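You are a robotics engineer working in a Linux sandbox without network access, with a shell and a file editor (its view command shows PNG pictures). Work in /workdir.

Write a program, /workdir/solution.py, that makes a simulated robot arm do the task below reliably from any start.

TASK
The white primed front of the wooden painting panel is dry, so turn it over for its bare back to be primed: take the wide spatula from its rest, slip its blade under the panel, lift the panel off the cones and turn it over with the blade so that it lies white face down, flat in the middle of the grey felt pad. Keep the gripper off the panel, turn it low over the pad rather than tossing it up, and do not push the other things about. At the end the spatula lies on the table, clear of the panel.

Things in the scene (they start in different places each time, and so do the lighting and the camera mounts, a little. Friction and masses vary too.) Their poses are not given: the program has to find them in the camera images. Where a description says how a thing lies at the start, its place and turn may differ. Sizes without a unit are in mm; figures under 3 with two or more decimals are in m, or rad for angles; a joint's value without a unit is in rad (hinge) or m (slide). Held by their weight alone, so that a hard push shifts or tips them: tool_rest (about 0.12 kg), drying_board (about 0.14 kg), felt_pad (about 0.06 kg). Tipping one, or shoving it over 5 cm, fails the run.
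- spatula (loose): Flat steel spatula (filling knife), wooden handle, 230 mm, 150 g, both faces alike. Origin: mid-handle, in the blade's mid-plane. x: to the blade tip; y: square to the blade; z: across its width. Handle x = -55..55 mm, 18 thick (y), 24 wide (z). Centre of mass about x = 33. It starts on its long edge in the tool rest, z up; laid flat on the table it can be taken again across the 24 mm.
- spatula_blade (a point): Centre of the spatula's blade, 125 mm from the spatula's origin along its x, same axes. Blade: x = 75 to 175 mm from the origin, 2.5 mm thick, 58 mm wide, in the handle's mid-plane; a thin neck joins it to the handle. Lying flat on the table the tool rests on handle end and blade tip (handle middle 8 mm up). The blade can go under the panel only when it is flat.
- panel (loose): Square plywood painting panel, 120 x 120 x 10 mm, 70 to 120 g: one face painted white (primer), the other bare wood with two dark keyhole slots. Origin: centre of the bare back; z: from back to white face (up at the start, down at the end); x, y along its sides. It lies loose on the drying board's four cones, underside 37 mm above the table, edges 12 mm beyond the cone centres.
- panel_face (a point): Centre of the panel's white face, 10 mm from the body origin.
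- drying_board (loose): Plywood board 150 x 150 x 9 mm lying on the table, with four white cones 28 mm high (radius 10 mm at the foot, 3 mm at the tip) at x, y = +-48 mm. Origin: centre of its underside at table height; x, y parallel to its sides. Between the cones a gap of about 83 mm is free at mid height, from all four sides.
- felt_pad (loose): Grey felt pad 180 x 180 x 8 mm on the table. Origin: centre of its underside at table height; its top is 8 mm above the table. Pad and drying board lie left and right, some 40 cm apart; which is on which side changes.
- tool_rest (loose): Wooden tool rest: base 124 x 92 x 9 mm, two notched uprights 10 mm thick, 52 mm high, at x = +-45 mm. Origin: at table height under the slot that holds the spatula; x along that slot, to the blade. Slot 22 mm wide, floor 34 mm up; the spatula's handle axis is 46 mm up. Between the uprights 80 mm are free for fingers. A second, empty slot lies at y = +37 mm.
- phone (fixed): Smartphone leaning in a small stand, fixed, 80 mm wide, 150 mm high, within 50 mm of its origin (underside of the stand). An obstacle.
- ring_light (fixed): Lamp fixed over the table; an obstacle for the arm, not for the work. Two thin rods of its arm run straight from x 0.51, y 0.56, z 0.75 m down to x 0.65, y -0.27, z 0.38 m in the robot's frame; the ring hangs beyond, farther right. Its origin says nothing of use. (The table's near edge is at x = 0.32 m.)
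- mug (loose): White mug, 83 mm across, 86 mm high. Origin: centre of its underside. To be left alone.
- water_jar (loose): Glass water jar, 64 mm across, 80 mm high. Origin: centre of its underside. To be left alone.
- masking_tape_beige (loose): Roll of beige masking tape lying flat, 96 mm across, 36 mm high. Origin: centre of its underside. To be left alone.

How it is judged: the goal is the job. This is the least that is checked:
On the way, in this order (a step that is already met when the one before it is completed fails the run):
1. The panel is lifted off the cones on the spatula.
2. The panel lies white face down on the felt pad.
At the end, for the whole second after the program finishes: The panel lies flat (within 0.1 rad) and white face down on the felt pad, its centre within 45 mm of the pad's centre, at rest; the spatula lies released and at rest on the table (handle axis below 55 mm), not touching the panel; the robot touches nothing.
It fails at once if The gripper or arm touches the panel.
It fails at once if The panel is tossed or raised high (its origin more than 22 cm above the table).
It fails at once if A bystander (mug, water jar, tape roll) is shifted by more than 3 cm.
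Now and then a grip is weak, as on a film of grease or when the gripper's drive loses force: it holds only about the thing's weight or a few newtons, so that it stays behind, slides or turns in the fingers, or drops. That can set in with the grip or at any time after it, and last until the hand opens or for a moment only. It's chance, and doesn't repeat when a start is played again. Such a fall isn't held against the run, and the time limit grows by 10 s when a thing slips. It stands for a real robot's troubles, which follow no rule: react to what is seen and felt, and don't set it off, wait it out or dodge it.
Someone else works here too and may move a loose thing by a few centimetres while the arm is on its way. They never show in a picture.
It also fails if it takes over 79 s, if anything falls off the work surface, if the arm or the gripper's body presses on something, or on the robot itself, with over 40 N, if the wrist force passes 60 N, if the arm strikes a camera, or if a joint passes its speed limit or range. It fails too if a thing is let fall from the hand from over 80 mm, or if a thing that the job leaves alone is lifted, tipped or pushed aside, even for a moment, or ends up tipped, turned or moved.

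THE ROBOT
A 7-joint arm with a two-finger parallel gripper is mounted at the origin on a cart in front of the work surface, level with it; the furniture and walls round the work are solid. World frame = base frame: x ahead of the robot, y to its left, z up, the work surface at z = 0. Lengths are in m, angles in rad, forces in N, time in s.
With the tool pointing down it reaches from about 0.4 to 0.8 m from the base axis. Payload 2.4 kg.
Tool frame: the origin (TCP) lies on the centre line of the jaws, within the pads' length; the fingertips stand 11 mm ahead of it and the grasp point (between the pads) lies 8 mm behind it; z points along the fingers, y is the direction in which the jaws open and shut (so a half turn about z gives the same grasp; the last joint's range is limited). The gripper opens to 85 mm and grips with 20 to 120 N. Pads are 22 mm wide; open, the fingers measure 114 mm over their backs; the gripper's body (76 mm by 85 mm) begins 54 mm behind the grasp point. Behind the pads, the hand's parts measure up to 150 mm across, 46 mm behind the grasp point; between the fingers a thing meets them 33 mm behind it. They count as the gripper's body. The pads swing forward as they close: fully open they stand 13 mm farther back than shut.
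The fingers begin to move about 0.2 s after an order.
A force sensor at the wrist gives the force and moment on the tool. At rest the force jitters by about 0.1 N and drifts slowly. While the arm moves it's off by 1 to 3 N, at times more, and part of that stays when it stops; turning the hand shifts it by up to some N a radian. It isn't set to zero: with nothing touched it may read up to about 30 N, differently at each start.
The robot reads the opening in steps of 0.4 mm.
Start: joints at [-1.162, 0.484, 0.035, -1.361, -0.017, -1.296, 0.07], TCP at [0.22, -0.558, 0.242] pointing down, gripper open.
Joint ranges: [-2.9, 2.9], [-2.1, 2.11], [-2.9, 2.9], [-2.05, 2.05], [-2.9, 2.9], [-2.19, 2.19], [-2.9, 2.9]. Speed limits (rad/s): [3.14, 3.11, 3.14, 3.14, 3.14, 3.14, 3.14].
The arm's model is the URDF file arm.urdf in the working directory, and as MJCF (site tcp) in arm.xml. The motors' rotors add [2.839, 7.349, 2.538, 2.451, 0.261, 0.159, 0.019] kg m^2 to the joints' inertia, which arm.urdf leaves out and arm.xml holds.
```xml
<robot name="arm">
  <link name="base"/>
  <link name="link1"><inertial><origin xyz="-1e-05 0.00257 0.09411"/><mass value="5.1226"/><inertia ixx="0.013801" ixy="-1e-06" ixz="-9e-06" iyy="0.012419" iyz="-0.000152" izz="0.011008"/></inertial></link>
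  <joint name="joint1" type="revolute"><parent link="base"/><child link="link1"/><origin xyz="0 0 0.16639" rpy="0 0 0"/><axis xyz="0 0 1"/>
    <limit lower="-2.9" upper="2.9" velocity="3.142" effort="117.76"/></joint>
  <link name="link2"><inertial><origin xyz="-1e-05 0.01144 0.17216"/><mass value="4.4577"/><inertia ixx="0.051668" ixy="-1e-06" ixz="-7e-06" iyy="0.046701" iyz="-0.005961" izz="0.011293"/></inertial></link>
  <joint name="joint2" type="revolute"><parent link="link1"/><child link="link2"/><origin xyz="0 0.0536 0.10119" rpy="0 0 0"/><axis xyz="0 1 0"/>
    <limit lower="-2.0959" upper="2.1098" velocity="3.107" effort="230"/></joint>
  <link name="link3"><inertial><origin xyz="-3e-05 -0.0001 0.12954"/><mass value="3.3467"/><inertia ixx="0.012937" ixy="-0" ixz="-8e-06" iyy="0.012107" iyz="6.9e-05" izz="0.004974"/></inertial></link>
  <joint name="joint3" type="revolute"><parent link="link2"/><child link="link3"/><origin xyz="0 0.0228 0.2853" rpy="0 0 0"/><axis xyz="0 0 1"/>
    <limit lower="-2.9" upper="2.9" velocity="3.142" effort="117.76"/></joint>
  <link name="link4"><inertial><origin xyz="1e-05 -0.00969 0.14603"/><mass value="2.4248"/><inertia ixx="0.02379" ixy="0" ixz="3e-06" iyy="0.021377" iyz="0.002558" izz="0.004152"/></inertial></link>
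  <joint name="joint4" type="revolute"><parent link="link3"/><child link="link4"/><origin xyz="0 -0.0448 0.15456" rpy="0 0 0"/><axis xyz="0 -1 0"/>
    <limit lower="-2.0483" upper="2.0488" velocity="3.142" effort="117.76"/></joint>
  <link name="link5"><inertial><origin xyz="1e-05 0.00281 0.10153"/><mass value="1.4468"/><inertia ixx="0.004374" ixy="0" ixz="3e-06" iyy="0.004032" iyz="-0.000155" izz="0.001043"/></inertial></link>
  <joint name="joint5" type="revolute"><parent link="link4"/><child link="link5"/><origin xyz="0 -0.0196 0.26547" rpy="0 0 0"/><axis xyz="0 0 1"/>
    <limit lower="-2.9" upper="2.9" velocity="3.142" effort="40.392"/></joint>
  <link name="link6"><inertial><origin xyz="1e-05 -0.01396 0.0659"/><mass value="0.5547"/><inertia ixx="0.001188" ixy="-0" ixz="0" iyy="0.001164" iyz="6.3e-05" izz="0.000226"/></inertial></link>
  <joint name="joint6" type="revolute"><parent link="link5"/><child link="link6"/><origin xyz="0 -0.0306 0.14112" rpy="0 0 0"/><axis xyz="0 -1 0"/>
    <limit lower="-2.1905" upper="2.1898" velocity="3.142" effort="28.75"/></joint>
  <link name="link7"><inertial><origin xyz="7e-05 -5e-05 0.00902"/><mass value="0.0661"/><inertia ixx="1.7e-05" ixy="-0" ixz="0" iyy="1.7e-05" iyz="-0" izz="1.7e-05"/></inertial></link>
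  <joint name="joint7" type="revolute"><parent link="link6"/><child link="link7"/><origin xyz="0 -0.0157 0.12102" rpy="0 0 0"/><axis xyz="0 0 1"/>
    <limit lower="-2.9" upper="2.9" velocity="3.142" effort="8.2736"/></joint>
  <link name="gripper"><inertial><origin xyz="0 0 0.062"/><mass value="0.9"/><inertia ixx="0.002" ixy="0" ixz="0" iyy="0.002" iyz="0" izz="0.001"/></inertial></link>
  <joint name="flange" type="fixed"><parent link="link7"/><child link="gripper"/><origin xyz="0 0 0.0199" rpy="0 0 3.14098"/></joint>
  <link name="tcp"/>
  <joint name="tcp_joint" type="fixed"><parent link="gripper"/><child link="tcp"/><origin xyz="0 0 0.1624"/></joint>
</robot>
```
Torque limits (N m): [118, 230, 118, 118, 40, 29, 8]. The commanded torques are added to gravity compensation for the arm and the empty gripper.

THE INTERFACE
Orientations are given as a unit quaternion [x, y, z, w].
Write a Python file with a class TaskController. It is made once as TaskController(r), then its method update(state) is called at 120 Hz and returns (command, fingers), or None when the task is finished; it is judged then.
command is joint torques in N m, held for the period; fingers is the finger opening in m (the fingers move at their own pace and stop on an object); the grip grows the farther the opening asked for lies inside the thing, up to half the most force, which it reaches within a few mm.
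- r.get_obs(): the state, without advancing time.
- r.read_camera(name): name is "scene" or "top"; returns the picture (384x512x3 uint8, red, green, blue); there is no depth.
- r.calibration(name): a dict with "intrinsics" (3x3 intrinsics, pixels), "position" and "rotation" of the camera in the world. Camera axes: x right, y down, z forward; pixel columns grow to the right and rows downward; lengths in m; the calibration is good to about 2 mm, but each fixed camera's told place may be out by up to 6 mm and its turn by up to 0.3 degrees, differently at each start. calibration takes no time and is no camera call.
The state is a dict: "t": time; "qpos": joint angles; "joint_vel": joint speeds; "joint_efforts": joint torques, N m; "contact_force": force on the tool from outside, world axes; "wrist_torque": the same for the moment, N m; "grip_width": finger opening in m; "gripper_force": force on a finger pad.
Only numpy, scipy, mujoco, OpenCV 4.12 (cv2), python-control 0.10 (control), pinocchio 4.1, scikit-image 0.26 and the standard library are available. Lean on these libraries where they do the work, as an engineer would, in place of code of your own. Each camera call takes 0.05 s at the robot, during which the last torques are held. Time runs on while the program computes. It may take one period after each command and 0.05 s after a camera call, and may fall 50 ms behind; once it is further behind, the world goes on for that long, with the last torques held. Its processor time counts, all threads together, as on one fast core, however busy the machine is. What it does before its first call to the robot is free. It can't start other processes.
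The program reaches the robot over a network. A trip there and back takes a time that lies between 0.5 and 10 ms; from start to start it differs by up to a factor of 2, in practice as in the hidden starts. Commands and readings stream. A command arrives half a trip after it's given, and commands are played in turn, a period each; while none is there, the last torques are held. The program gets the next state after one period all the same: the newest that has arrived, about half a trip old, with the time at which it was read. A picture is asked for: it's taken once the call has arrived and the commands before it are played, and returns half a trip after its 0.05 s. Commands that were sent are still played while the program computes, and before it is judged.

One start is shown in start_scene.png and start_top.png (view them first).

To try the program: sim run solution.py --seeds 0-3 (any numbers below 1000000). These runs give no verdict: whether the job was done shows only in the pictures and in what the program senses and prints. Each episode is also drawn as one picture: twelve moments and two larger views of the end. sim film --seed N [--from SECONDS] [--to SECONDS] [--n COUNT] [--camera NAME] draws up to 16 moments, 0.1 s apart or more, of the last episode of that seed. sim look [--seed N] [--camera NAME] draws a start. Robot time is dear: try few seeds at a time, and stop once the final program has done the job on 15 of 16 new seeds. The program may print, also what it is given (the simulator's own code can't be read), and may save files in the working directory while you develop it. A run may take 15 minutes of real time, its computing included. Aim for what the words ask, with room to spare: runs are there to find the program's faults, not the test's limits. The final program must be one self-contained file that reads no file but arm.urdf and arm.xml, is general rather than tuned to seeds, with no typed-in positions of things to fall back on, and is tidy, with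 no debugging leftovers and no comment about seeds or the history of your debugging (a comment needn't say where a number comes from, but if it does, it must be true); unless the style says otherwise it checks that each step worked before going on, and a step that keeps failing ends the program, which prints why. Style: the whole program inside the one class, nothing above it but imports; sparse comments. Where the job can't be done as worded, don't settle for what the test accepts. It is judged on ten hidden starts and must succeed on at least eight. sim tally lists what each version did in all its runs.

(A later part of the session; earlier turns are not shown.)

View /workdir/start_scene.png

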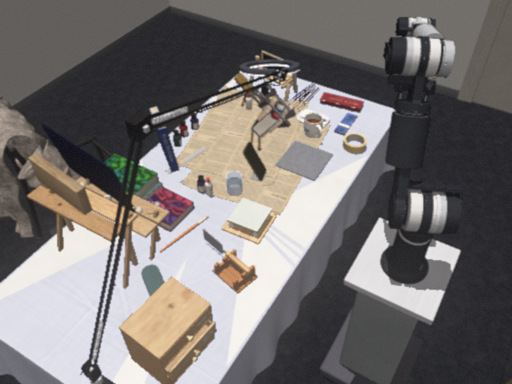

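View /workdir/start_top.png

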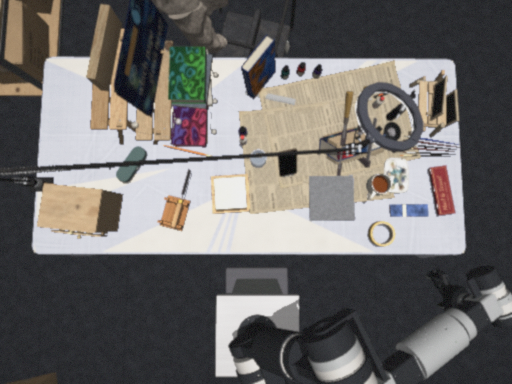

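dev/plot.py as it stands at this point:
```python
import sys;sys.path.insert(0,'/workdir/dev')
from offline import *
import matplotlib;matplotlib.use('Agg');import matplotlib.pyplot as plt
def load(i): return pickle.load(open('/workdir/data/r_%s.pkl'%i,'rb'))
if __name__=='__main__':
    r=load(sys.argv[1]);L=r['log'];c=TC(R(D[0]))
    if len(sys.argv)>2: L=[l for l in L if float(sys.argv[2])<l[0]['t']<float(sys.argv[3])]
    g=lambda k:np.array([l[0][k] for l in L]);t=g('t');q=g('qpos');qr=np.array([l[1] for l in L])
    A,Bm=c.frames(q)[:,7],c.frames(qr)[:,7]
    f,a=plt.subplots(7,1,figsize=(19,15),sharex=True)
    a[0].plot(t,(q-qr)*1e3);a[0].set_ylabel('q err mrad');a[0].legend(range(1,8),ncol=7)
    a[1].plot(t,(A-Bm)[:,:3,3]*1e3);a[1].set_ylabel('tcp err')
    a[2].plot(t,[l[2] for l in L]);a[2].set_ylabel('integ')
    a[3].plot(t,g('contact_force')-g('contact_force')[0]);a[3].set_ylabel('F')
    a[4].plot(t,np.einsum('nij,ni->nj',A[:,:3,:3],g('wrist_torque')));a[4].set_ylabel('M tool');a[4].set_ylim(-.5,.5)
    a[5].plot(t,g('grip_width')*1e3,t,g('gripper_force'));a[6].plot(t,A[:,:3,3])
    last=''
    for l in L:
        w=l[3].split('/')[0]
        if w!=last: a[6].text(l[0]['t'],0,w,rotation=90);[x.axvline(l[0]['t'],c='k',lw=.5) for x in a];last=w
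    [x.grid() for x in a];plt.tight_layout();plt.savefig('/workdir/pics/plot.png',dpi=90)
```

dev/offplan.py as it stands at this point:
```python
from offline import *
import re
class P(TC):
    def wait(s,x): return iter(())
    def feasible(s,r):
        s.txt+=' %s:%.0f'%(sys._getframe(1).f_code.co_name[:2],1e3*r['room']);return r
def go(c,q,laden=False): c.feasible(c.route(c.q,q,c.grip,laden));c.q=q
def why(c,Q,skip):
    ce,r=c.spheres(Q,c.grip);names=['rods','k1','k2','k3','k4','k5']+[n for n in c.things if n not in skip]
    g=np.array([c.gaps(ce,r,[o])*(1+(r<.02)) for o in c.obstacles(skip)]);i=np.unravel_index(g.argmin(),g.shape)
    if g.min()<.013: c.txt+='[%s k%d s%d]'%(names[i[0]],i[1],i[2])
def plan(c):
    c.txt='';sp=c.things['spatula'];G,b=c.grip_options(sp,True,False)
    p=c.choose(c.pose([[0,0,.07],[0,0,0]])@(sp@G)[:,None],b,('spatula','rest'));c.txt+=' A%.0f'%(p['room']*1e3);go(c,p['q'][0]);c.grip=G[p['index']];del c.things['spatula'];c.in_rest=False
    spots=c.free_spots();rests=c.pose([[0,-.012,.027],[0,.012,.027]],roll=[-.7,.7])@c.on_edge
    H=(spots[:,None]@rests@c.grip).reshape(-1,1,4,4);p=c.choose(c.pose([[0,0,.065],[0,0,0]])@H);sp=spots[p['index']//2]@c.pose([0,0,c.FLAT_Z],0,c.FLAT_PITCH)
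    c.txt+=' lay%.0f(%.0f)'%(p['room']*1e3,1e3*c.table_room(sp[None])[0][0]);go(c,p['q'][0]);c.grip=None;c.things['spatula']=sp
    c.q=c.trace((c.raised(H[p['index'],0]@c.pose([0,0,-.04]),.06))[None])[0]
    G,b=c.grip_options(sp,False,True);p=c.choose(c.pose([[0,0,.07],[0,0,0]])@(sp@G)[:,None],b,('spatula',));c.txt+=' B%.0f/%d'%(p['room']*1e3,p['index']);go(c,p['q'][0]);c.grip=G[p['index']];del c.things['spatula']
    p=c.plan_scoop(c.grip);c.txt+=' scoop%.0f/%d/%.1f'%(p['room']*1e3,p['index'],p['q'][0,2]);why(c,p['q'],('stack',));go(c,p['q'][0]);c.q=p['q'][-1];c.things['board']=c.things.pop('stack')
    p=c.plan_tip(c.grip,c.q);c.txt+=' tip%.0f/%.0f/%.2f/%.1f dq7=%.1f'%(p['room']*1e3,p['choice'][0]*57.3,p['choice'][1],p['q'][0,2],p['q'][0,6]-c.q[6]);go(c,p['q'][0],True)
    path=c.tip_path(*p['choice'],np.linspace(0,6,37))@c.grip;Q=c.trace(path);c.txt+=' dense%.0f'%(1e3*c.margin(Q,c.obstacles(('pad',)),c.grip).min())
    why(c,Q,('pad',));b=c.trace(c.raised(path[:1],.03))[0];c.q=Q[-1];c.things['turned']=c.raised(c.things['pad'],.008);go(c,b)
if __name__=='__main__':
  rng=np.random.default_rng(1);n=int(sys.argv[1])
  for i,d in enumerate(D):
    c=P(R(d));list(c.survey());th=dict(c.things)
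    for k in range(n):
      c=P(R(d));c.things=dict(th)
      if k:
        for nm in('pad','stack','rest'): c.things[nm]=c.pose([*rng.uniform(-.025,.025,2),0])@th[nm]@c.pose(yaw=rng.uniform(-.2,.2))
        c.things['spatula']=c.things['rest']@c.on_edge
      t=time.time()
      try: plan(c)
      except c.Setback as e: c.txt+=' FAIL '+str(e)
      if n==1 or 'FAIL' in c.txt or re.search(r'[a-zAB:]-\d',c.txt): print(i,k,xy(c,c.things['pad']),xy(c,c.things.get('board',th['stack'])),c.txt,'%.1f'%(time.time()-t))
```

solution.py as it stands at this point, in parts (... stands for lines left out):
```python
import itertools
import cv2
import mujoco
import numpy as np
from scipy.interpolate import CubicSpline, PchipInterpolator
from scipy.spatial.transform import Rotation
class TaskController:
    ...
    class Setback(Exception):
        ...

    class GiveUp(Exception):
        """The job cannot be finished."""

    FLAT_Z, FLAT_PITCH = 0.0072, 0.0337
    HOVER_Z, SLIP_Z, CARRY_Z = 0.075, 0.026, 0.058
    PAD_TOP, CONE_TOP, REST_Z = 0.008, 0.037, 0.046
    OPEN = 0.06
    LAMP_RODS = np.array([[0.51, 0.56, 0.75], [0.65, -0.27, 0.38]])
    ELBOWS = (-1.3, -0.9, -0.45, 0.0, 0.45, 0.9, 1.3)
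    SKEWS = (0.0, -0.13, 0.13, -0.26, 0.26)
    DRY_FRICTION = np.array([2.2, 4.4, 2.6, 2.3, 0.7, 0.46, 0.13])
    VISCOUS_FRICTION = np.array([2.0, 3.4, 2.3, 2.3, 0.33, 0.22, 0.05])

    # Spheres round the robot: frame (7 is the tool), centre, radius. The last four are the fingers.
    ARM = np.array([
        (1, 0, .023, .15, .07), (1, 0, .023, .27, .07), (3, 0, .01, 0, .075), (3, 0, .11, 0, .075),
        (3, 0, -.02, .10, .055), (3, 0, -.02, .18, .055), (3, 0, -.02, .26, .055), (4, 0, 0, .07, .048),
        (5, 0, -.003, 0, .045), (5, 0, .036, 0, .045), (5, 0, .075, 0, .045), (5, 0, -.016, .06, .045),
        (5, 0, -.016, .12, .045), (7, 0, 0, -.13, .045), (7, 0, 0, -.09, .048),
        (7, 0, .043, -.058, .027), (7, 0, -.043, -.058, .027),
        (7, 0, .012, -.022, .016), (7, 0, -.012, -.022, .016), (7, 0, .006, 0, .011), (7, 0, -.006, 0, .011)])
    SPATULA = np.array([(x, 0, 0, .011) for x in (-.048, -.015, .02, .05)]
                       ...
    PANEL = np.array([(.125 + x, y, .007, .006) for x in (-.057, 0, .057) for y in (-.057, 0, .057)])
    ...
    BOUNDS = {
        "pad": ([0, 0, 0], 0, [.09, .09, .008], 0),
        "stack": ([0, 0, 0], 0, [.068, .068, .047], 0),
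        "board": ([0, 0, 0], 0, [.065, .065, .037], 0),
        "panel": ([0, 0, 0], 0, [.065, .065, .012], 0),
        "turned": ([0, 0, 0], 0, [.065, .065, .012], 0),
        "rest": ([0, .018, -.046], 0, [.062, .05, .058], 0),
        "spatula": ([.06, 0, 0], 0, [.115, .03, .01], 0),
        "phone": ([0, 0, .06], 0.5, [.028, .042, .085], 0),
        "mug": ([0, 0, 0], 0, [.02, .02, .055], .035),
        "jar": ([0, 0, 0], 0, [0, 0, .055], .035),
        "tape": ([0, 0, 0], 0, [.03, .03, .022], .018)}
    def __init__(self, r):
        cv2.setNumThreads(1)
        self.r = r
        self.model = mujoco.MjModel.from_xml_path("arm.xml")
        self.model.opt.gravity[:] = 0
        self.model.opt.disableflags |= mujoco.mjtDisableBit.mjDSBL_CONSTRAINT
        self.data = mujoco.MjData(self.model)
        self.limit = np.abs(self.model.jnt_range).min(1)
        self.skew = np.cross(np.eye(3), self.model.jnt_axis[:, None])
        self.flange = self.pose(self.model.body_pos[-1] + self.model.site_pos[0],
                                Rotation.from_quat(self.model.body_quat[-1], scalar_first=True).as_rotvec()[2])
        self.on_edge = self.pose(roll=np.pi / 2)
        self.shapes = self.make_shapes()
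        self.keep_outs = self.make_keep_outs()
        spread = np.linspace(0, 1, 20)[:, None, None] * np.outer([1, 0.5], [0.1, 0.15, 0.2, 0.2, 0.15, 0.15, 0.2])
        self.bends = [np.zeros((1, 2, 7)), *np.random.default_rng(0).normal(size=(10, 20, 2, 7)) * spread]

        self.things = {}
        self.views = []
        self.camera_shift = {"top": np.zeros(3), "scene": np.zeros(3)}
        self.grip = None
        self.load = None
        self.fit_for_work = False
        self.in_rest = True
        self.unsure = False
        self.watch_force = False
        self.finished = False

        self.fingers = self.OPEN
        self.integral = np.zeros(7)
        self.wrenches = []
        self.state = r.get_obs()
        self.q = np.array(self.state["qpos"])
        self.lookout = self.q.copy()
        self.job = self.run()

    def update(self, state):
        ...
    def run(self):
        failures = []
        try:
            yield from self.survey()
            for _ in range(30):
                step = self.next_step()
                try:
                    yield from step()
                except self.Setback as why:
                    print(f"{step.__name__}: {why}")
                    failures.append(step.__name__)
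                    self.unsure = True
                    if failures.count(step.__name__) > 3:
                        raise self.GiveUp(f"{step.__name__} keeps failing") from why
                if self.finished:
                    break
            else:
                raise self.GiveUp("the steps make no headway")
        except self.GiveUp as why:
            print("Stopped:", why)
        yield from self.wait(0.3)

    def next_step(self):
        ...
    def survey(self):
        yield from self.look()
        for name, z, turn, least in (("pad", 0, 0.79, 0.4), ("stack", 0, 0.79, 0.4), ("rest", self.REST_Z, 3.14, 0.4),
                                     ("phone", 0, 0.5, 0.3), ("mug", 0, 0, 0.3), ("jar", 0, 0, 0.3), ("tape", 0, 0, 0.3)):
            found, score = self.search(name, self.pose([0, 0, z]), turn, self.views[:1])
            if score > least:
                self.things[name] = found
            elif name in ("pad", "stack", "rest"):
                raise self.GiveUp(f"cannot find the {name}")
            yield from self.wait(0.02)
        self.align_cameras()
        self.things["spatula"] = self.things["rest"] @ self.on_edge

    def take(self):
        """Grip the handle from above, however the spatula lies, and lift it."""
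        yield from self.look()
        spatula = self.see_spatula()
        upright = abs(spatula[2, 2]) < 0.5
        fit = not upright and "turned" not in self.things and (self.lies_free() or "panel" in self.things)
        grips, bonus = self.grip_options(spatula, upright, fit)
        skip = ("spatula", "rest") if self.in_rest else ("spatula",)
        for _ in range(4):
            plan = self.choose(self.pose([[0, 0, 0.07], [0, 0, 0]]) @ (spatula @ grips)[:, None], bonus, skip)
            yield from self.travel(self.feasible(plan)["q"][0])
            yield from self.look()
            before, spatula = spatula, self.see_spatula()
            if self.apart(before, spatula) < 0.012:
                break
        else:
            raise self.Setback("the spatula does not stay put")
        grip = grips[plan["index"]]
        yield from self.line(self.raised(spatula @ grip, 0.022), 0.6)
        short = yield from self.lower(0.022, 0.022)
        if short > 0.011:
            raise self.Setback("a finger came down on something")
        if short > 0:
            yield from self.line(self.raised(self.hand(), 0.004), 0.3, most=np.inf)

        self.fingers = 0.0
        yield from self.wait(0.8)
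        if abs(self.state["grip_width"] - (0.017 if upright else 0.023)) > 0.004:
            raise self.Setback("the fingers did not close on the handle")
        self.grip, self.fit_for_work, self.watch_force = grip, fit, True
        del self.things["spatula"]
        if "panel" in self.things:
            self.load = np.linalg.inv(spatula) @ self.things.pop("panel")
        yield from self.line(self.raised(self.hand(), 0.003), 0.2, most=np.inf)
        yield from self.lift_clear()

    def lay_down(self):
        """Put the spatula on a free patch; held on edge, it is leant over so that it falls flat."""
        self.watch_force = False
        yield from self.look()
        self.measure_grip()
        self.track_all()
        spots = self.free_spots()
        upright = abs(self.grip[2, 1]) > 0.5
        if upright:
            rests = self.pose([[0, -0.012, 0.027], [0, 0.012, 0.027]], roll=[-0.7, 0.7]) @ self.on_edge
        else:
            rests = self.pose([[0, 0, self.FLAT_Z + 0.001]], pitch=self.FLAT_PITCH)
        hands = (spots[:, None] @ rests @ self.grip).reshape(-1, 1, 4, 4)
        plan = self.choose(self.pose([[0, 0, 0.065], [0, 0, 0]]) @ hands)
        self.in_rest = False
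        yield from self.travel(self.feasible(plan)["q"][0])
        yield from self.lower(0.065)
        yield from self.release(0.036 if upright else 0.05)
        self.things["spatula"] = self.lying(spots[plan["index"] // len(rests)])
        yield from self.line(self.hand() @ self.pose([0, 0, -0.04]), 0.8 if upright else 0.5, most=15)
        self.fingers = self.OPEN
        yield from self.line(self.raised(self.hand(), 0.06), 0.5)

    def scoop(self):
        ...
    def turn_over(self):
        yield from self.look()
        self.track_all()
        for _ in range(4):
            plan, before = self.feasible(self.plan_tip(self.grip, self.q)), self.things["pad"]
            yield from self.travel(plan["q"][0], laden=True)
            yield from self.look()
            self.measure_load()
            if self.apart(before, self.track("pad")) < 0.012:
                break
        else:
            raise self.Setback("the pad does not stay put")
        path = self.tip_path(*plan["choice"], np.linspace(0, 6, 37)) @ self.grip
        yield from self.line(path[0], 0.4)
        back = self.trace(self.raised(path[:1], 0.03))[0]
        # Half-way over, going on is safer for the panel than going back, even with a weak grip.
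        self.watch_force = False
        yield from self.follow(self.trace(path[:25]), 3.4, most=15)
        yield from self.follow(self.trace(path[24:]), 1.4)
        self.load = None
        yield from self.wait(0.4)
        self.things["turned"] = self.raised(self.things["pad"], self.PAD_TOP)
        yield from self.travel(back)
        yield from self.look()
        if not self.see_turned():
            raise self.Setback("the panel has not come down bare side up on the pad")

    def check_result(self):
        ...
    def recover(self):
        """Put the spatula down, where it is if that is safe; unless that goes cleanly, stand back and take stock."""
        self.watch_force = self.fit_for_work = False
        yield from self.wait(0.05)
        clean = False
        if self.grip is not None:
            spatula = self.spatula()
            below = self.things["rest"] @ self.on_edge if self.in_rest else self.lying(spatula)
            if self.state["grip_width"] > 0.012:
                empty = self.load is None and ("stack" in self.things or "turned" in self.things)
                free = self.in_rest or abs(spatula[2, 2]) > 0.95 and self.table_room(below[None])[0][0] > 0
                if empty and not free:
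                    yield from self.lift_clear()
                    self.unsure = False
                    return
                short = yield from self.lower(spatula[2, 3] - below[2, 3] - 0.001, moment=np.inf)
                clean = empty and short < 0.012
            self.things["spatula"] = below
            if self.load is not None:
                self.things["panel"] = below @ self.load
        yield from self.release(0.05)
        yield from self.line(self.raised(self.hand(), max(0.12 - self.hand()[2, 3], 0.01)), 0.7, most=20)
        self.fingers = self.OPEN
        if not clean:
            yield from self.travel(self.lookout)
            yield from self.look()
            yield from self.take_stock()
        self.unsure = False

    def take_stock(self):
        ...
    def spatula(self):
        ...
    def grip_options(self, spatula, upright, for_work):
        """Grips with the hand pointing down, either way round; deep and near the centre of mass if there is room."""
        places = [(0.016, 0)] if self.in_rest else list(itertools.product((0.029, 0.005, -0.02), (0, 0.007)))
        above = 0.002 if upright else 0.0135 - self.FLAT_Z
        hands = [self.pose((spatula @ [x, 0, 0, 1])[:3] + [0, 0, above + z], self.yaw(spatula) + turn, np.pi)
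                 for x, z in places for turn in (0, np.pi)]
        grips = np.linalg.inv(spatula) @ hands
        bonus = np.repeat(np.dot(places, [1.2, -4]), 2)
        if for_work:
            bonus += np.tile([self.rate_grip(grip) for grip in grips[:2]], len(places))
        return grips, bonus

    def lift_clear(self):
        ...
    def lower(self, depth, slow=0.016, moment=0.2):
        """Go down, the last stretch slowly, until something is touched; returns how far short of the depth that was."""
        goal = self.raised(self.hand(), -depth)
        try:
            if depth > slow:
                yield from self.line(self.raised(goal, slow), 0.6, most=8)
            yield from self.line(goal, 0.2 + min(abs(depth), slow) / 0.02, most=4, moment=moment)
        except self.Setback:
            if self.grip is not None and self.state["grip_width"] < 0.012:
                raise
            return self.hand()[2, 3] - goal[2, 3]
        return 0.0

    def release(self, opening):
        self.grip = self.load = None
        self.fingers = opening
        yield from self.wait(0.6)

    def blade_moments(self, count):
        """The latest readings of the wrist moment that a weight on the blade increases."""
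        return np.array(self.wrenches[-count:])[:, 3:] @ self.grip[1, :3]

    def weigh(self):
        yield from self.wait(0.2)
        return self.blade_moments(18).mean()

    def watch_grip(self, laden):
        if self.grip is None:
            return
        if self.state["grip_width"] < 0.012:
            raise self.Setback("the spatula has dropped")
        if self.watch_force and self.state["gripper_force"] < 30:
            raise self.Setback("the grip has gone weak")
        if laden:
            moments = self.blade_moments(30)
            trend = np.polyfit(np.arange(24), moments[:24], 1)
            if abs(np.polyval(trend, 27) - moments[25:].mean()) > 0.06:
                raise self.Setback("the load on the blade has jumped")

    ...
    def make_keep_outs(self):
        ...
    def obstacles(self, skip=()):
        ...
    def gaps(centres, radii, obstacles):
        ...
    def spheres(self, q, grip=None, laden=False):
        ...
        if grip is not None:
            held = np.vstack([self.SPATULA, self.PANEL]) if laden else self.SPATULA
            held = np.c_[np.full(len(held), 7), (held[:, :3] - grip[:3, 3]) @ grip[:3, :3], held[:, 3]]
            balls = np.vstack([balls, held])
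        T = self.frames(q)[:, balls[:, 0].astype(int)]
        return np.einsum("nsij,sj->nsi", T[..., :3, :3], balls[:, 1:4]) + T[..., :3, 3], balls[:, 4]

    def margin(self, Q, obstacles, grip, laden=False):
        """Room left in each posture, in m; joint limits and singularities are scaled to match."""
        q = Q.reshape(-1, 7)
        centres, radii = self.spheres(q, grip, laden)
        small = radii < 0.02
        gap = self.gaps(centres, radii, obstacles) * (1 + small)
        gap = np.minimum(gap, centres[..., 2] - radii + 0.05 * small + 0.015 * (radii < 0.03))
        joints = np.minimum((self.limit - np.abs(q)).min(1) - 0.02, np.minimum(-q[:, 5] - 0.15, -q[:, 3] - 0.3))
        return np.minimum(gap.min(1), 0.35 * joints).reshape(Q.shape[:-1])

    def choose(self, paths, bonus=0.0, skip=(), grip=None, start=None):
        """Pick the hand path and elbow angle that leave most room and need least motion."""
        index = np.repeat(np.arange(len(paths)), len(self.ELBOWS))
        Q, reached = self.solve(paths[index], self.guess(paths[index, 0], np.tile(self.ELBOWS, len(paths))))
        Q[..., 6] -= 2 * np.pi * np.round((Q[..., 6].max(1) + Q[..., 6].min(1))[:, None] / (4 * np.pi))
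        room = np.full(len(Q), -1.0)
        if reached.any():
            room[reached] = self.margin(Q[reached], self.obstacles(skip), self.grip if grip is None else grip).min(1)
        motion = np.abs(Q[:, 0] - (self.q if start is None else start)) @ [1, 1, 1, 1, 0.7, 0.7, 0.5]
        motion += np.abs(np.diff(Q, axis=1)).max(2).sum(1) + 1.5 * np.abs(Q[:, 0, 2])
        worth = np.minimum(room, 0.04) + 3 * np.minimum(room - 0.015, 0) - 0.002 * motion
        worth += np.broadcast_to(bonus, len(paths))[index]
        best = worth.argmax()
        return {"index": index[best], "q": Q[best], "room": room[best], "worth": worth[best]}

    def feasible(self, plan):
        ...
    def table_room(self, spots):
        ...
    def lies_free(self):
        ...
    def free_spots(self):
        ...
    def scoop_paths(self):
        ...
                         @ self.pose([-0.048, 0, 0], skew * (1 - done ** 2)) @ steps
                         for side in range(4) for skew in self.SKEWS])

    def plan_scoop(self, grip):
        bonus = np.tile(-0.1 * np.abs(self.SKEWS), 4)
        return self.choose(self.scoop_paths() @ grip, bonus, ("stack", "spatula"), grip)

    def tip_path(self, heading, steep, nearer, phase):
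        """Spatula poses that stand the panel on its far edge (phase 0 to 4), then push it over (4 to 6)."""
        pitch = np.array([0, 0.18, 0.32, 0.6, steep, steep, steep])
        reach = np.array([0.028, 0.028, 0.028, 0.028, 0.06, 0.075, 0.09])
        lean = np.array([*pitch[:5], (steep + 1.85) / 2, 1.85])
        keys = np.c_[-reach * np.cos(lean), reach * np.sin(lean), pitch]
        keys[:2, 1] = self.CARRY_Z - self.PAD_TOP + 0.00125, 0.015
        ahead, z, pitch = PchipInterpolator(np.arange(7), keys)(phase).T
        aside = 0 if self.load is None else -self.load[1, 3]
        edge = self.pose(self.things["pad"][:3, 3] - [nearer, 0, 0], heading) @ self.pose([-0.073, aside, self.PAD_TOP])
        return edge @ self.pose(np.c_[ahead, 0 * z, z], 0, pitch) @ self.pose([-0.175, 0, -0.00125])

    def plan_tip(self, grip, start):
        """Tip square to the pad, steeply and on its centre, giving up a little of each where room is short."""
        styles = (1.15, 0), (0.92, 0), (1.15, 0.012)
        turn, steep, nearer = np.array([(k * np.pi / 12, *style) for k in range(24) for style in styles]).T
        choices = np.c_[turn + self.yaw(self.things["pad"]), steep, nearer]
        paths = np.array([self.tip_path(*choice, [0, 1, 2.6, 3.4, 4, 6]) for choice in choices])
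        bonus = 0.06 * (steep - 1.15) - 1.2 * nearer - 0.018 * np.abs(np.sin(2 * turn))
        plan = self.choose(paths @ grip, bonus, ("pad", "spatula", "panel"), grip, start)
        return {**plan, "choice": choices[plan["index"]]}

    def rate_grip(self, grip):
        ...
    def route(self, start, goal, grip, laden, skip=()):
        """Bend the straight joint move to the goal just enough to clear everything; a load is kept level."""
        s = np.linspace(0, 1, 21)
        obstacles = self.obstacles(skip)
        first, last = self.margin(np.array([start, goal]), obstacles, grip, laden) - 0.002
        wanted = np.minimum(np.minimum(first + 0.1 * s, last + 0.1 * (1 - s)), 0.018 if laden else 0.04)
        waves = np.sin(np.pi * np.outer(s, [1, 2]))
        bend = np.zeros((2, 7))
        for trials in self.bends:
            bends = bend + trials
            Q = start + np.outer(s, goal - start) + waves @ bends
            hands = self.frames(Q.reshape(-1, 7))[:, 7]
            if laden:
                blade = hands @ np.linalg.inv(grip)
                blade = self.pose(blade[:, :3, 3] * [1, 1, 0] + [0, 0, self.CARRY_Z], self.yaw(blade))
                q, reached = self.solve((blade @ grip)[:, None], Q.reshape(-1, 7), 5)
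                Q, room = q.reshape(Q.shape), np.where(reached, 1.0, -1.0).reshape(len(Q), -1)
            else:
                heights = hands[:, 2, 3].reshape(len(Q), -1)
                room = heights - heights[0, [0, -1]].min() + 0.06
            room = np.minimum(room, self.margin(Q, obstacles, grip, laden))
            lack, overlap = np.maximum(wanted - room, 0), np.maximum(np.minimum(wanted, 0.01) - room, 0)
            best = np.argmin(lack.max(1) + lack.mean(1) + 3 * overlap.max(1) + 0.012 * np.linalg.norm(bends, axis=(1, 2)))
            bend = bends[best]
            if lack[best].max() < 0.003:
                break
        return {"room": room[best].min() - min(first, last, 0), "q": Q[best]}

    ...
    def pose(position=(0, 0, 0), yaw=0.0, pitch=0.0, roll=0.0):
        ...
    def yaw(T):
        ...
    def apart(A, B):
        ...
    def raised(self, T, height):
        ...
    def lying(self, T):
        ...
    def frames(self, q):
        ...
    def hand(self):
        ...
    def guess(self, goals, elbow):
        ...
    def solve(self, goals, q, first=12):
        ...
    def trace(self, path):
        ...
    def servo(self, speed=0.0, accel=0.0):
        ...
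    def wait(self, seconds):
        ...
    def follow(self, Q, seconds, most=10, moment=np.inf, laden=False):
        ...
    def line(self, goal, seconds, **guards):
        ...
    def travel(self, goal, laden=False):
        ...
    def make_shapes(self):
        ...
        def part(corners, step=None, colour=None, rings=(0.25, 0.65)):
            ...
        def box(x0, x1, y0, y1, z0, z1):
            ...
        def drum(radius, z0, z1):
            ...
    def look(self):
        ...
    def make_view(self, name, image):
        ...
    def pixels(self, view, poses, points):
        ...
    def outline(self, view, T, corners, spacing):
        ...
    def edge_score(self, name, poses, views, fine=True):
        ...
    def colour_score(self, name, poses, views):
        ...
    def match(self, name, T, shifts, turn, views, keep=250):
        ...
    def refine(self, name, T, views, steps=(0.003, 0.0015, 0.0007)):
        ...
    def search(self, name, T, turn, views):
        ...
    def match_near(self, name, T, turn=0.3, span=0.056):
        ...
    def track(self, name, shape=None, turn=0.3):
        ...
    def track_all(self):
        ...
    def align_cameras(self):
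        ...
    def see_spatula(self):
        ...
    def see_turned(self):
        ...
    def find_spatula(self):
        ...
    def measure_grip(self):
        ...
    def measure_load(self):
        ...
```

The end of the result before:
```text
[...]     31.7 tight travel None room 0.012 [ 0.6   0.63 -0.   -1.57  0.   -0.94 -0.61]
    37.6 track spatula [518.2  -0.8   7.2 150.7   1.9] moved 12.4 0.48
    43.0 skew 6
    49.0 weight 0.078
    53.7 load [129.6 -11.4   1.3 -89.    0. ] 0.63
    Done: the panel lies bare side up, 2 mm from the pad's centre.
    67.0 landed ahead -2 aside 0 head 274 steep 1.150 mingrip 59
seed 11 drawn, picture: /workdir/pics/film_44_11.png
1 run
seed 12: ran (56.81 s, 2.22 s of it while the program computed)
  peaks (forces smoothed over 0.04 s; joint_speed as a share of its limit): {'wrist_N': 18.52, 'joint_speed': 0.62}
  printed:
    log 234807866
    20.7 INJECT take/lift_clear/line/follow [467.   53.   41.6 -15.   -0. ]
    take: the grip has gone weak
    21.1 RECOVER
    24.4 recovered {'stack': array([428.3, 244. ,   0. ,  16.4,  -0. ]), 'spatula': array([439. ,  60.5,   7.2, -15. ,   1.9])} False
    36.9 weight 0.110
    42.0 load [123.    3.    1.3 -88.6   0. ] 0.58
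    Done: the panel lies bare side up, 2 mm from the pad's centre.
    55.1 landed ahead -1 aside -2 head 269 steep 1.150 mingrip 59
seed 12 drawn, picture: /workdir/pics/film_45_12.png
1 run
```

```bash
cd /workdir/dev; python plot.py 448152375 36 43; cp ../pics/plot.png ../pics/plot7.png; python plot.py 587697661 6 31
```

View /workdir/pics/plot7.png

View /workdir/pics/plot.png

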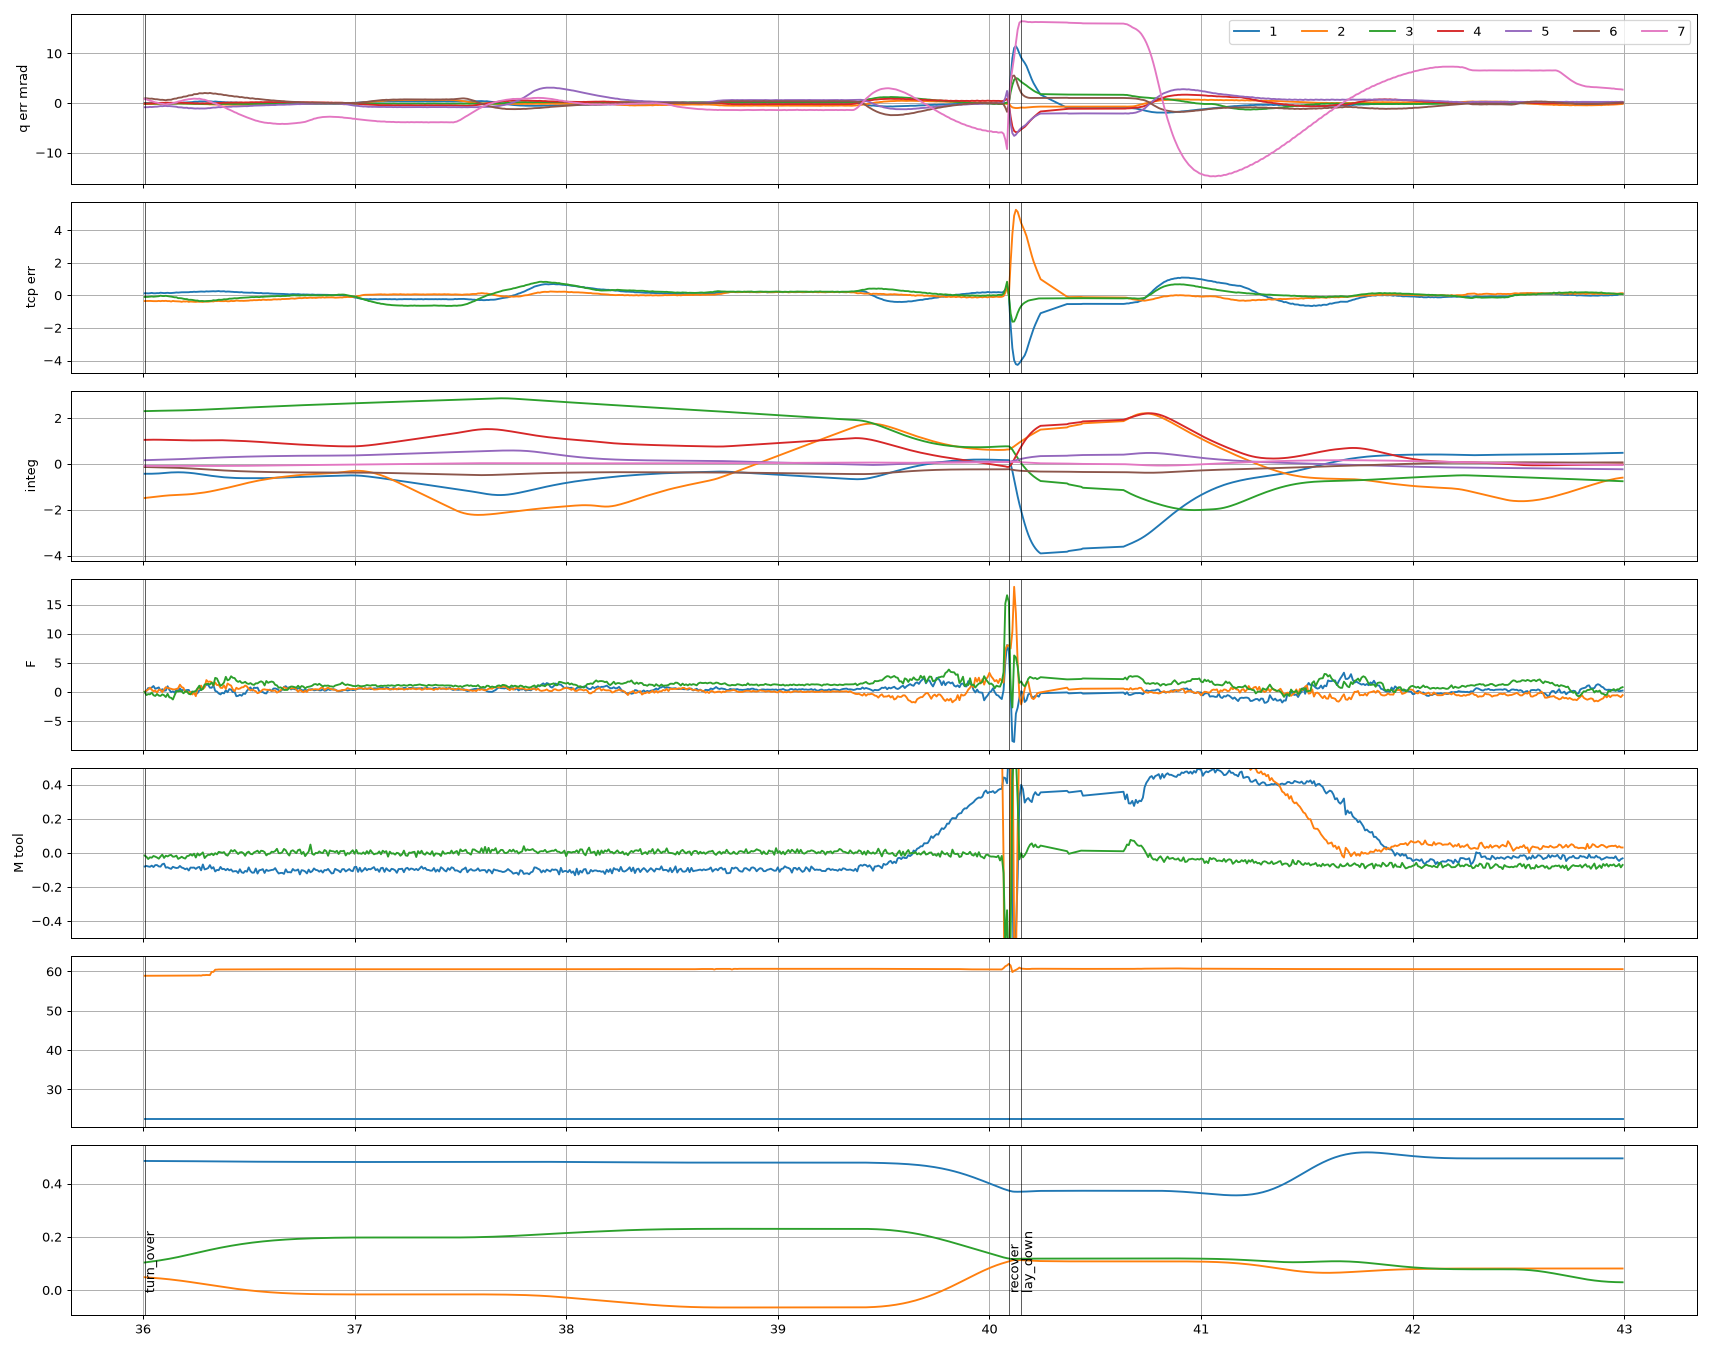

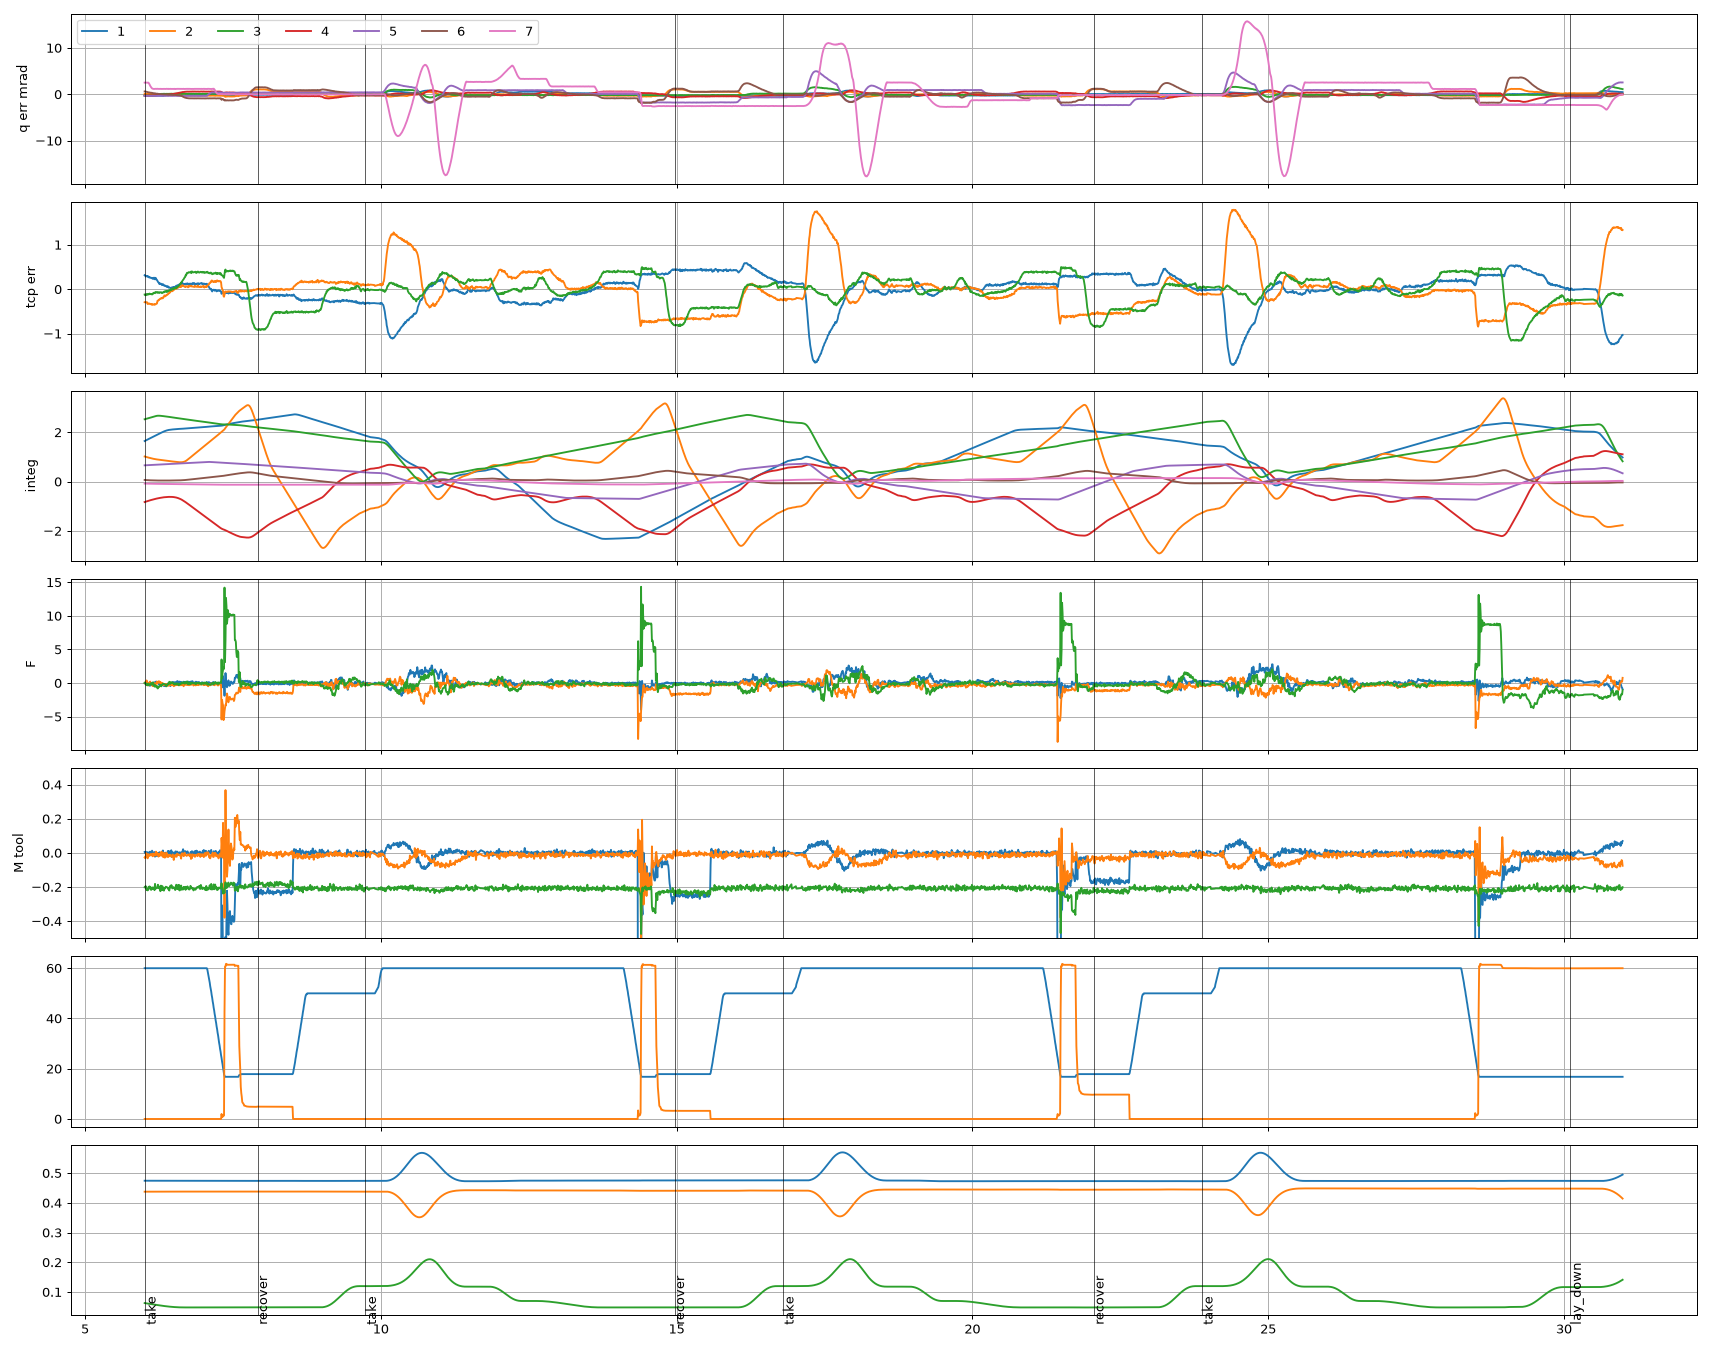

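```bash
cd /workdir; python - <<'E'
s=open('solution.py').read()
def rep(a,b):
    global s
    assert s.count(a)==1,a
    s=s.replace(a,b)
def block(a,b,new):
    global s
    i=s.index(a);j=s.index(b,i);s=s[:i]+new+s[j:]
block('''
        self.fingers = 0.0
        yield from self.wait(0.8)''',"        self.grip, self.fit_for_work, self.watch_force = grip",'''        yield from self.clasp(0.017 if upright else 0.023)
''')
rep("    def release(self",'''    def clasp(self, width):
        for _ in range(4):
            self.fingers = 0.0
            yield from self.wait(0.85)
            if abs(self.state["grip_width"] - width) > 0.004:
                raise self.Setback("the fingers did not close on the handle")
            if self.state["gripper_force"] > self.FIRM:
                return
            print("take: the grip is weak, gripping again")
            yield from self.release(0.05)
        raise self.Setback("the grip stays weak")

    def release(self''')
rep('''self.state["gripper_force"] < 30''','''self.state["gripper_force"] < self.FIRM''')
rep("    OPEN = 0.06\n","    OPEN, EMPTY, FIRM = 0.06, 0.012, 30.0\n")
s=s.replace('''["grip_width"] > 0.012''','''["grip_width"] > self.EMPTY''').replace('''["grip_width"] < 0.012''','''["grip_width"] < self.EMPTY''')
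rep("failures.count(step.__name__) > 3","failures.count(step.__name__) > 4")
rep("[(0.016, 0)] if","[(0.017, 0)] if")
rep('''        self.watch_force = False
        yield from self.look()
        self.measure_grip()''','''        yield from self.look()
        self.watch_grip()
        self.measure_grip()''')
rep('''        self.in_rest = False
        yield from self.travel(self.feasible''','''        self.in_rest = self.watch_force = False
        yield from self.travel(self.feasible''')
rep("def watch_grip(self, laden):","def watch_grip(self, laden=False):")
block("        path = self.tip_path(*plan","        yield from self.look()\n        if not self.see_turned",'''        path = self.tip_path(*plan["choice"], np.linspace(0, 8, 49)) @ self.grip
        yield from self.line(path[0], 0.4)
        # Once the panel is tilting, going on is safer for it than going back, even with a weak grip.
        self.watch_force = False
        yield from self.follow(self.trace(path[:25]), 3.4, most=15)
        yield from self.follow(self.trace(path[24:37]), 1.4)
        self.load = None
        yield from self.wait(0.4)
        self.things["turned"] = self.raised(self.things["pad"], self.PAD_TOP)
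        yield from self.follow(self.trace(path[36:]), 1.6, most=15)
''')
block("    def tip_path","        aside = 0 if",'''    def tip_path(self, heading, steep, nearer, phase):
        """Spatula poses that stand the panel on its far edge (phase 0 to 4), push it over (to 6) and go back (to 8)."""
        pitch = np.array([0, 0.18, 0.32, 0.6, steep, steep, steep, 0.7 * steep, 0])
        reach = np.array([0.028, 0.028, 0.028, 0.028, 0.06, 0.075, 0.09, 0.048, 0.028])
        lean = np.array([*pitch[:5], (steep + 1.85) / 2, 1.85, 1.1, 0])
        keys = np.c_[-reach * np.cos(lean), reach * np.sin(lean), pitch]
        keys[[0, 8], 1], keys[1, 1] = self.CARRY_Z - self.PAD_TOP + 0.00125, 0.015
        ahead, z, pitch = PchipInterpolator(np.arange(9), keys)(phase).T
''')
rep("[0, 1, 2.6, 3.4, 4, 6]","[0, 1, 2.6, 3.4, 4, 6, 7]")
rep('''    def margin(self, Q, obstacles, grip, laden=False):''','''    def margin(self, Q, obstacles, grip, laden=False, down_to_table=False):''')
rep('''        gap = np.minimum(gap, centres[..., 2] - radii + 0.05 * small + 0.015 * (radii < 0.03))''','''        gap = np.minimum(gap, centres[..., 2] - radii + down_to_table * (0.035 * small + 0.015 * (radii < 0.03)))''')
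rep('''            room[reached] = self.margin(Q[reached], self.obstacles(skip), self.grip if grip is None else grip).min(1)''','''            grip = self.grip if grip is None else grip
            room[reached] = self.margin(Q[reached], self.obstacles(skip), grip, down_to_table=True).min(1)''')
rep('''        wanted = np.minimum(np.minimum(first + 0.1 * s, last + 0.1 * (1 - s)), 0.018 if laden else 0.04)''','''        gain = 0.06 * min(np.abs(goal - start)[:6].max(), 1.5)
        wanted = np.minimum(np.minimum(first + gain * s, last + gain * (1 - s)), 0.018 if laden else 0.035)''')
open('solution.py','w').write(s)
s=open('dev/offplan.py').read()
s=s.replace("np.linspace(0,6,37)","np.linspace(0,8,49)").replace("c.obstacles(('pad',)),c.grip).min()","c.obstacles(('pad',)),c.grip,False,True).min()")
i=s.index("b=c.trace(c.raised(path[:1]");j=s.index("if __name__")
s=s[:i]+"""c.q=Q[-1];c.things['turned']=c.raised(c.things['pad'],.008)
    spots=c.free_spots();H=(spots@c.pose([0,0,.008],0,.03)@c.grip)[:,None];p=c.choose(c.pose([[0,0,.065],[0,0,0]])@H);c.txt+=' end%.0f'%(p['room']*1e3);go(c,p['q'][0])
"""+s[j:]
s=s.replace("def go(c,q,laden=False): c.feasible(c.route(c.q,q,c.grip,laden));c.q=q","def go(c,q,laden=False): Q=c.feasible(c.route(c.q,q,c.grip,laden))['q'];c.txt+='~%.1f'%abs(Q-np.linspace(c.q,q,21)).max();c.q=q")
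open('dev/offplan.py','w').write(s)
E
cd dev; OMP_NUM_THREADS=1 python offplan.py 1 | cut -d']' -f3- & OMP_NUM_THREADS=1 python offplan.py 8 > off8.txt; wait; cat off8.txt
```

```text
  A87 go:41~0.4 lay33(31) go:46~0.3 B52/1 go:34~0.0 scoop14/8/-0.5 go:28~0.1 tip20/261/1.15/0.9 dq7=4.2 go:9~0.4 dense11[rods k45 s10] end46 go:20~0.5 2.0
  A78 go:49~0.3 lay33(39) go:53~0.0 B52/1 go:43~0.0 scoop28/15/0.0 go:37~0.2 tip65/86/1.15/-0.5 dq7=-3.4 go:24~0.3 dense62 end44 go:44~0.0 1.2
  A10 go:10~0.4 lay33(44) go:10~0.0 B52/1 go:56~0.0 scoop30/15/-0.5 go:51~0.0 tip45/104/1.15/0.0 dq7=-3.0 go:21~0.2 dense45 end45 go:47~0.0 1.4
  A81 go:50~0.3 lay33(38) go:40~0.2 B47/1 go:33~0.0 scoop14/15/-0.5 go:46~0.0 tip32/111/1.15/0.0 dq7=-3.0 go:20~0.2 dense32 end46 go:32~0.0 1.3
  A77 go:38~0.2 lay33(28) go:50~0.0 B47/1 go:54~0.0 scoop31/15/-0.5 go:47~0.0 tip42/97/1.15/-0.5 dq7=-3.3 go:24~0.1 dense38 end40 go:45~0.0 1.5
  A21 go:21~0.4 lay33(43) go:21~0.3 B52/1 go:50~0.0 scoop14/5/0.0 go:49~0.0 tip40/257/1.15/0.0 dq7=3.4 go:20~0.2 dense26 end41 go:41~0.0 1.2
  A87 go:33~0.5 lay33(17) go:3~0.2 B50/1 go:43~0.0 scoop47/15/-0.9 go:49~0.0 tip24/98/1.15/0.5 dq7=-2.2 go:20~0.3 dense24 end41 go:23~0.5 1.8
  A69 go:36~0.4 lay33(38) go:37~0.1 B48/1 go:52~0.0 scoop34/0/-1.3 go:41~0.3 tip37/268/1.15/0.0 dq7=2.0 go:20~0.3 dense29 end46 go:47~0.0 1.4
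  A47 go:36~0.4 lay33(40) go:47~0.1 B52/0 go:57~0.0 scoop43/15/0.0 go:57~0.0 tip53/91/1.15/0.0 dq7=3.2 go:24~0.0 dense53 end46 go:47~0.0 1.4
  A83 go:49~0.4 lay33(33) go:37~0.1 B52/0 go:46~0.0 scoop14/15/0.0 go:48~0.0 tip22/80/1.15/0.0 dq7=3.1 go:18~0.0 dense19 end46 go:22~0.0 1.0
  A64 go:48~0.4 lay33(27) go:36~0.2 B15/0 go:36~0.0 scoop37/5/0.0 go:42~0.0 tip49/259/1.15/0.0 dq7=-3.2 go:24~0.0 dense45 end46 go:47~0.0 1.1
  A66 go:38~0.5 lay33(37) go:39~0.2 B50/1 go:57~0.0 scoop35/6/-0.5 go:43~0.0 tip40/274/1.15/-0.5 dq7=3.0 go:20~0.1 dense40 end46 go:40~0.0 0.9
  A41 go:32~0.4 lay33(55) go:38~0.0 B52/1 go:55~0.0 scoop65/5/-0.5 go:53~0.0 tip41/269/1.15/-0.5 dq7=3.3 go:24~0.0 dense34 end46 go:47~0.0 0.8
  A55 go:33~0.4 lay33(43) go:31~0.5 B52/0 go:57~0.0 scoop51/5/0.0 go:46~0.0 tip50/257/1.15/0.0 dq7=-2.9 go:24~0.0 dense49 end46 go:47~0.0 0.9
  A55 go:40~0.4 lay33(52) go:36~0.1 B30/1 go:19~0.0 scoop23/5/-0.5 go:34~0.0 tip33/267/1.15/0.0 dq7=3.4 go:24~0.1 dense31 end45 go:38~0.2 0.8
  A78 go:49~0.3 lay33(38) go:34~0.5 B21/1 go:52~0.0 scoop28/8/0.0 go:36~0.0 tip18/270/1.15/0.5 dq7=3.6 go:17~0.5 dense13[rods k44 s10] end41 go:33~0.0 1.1
  A56 go:33~0.3 lay33(40) go:46~0.4 B21/1 go:25~0.0 scoop16/5/0.0 go:34~0.0 tip38/258/1.15/0.5 dq7=3.7 go:18~0.3 dense23 end46 go:47~0.0 1.0
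  A59 go:42~0.3 lay33(43) go:55~0.3 B38/1 go:38~0.0 scoop14/5/0.0 go:38~0.0 tip50/57/1.15/-0.5 dq7=-0.6 go:24~0.0 dense49 end45 go:42~0.2 0.9
  A22 go:22~0.4 lay33(46) go:22~0.3 B46/0 go:21~0.0 scoop35/16/0.0 go:34~0.1 tip15/260/1.15/0.9 dq7=0.4 go:3~0.2 dense4[rods k45 s10] end38 go:20~0.4 1.0
  A49 go:38~0.4 lay33(38) go:40~0.4 B51/1 go:56~0.0 scoop43/5/-0.5 go:48~0.0 tip34/256/1.15/0.5 dq7=3.7 go:13~0.3 dense17 end46 go:38~0.0 1.0
  A46 go:36~0.4 lay33(55) go:46~0.0 B52/1 go:55~0.0 scoop48/15/-0.5 go:59~0.0 tip64/102/1.15/0.0 dq7=-3.0 go:24~0.2 dense62 end46 go:47~0.0 0.9
  A29 go:29~0.4 lay33(38) go:29~0.0 B49/1 go:56~0.0 scoop56/15/-0.9 go:44~0.0 tip65/100/1.15/-0.5 dq7=-2.7 go:20~0.3 dense62 end46 go:47~0.0 0.8
  A60 go:37~0.4 lay33(37) go:32~0.2 B52/1 go:56~0.0 scoop56/5/-0.5 go:44~0.0 tip32/258/1.15/0.9 dq7=3.8 go:16~0.8 dense28 end46 go:33~0.0 0.9
  A43 go:36~0.4 lay33(39) go:40~0.1 B52/0 go:57~0.0 scoop31/5/0.0 go:47~0.0 tip50/260/1.15/0.0 dq7=-3.0 go:24~0.0 dense45 end46 go:47~0.0 0.8
0 4 [ 0.511 -0.271  0.293] [0.532 0.099 0.203]  A87 go:49~0.4 lay33(32) go:49~0.3 B47/1 go:32~0.0 scoop9/8/-0.5[phone k3 s15] go:14~0.0 tip20/272/1.15/0.5 dq7=3.9 go:-1~0.2 dense13[rest k3 s22] end46 go:18~0.3 1.3
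2 1 [0.433 0.249 0.162] [ 0.49  -0.16   0.087]  A-5 go:2~0.4 lay33(41) go:2~0.0 B52/1 go:56~0.0 scoop23/15/-0.5 go:51~0.0 tip44/99/1.15/-0.5 dq7=-3.2 go:19~0.1 dense42 end46 go:44~0.0 0.8
2 5 [0.458 0.274 0.257] [ 0.49  -0.156  0.233]  A-16 go:2~0.4 lay33(43) go:2~0.0 B50/1 go:56~0.0 scoop36/15/-0.5 go:42~0.0 tip55/105/1.15/0.0 dq7=-2.8 go:20~0.2 dense55 end46 go:47~0.0 0.9
2 6 [0.445 0.271 0.201] [ 0.493 -0.151 -0.137]  A-11 go:2~0.4 lay33(50) go:2~0.0 B52/1 go:56~0.0 scoop47/15/-0.5 go:51~0.0 tip65/102/1.15/-0.5 dq7=-3.4 go:19~0.2 dense62 end46 go:45~0.0 0.9
18 5 [ 0.557 -0.285 -0.352] [0.558 0.114 0.141]  A-1 go:2~0.5 lay33(41) go:2~0.3 B45/0 go:26~0.0 scoop47/18/0.0 go:34~0.0 tip4/265/1.15/0.9 dq7=0.3 go:2~0.2 dense-3[rods k45 s10] end46 go:15~0.4 1.2
18 7 [ 0.546 -0.254 -0.203] [0.57  0.112 0.289]  A44 go:36~0.4 lay33(50) go:37~0.3 B47/0 go:19~0.0 scoop21/19/0.0 go:33~0.1 tip8/258/1.15/0.9 dq7=0.6 go:2~0.2 dense-2[rods k45 s10] end39 go:19~0.4 1.2
```

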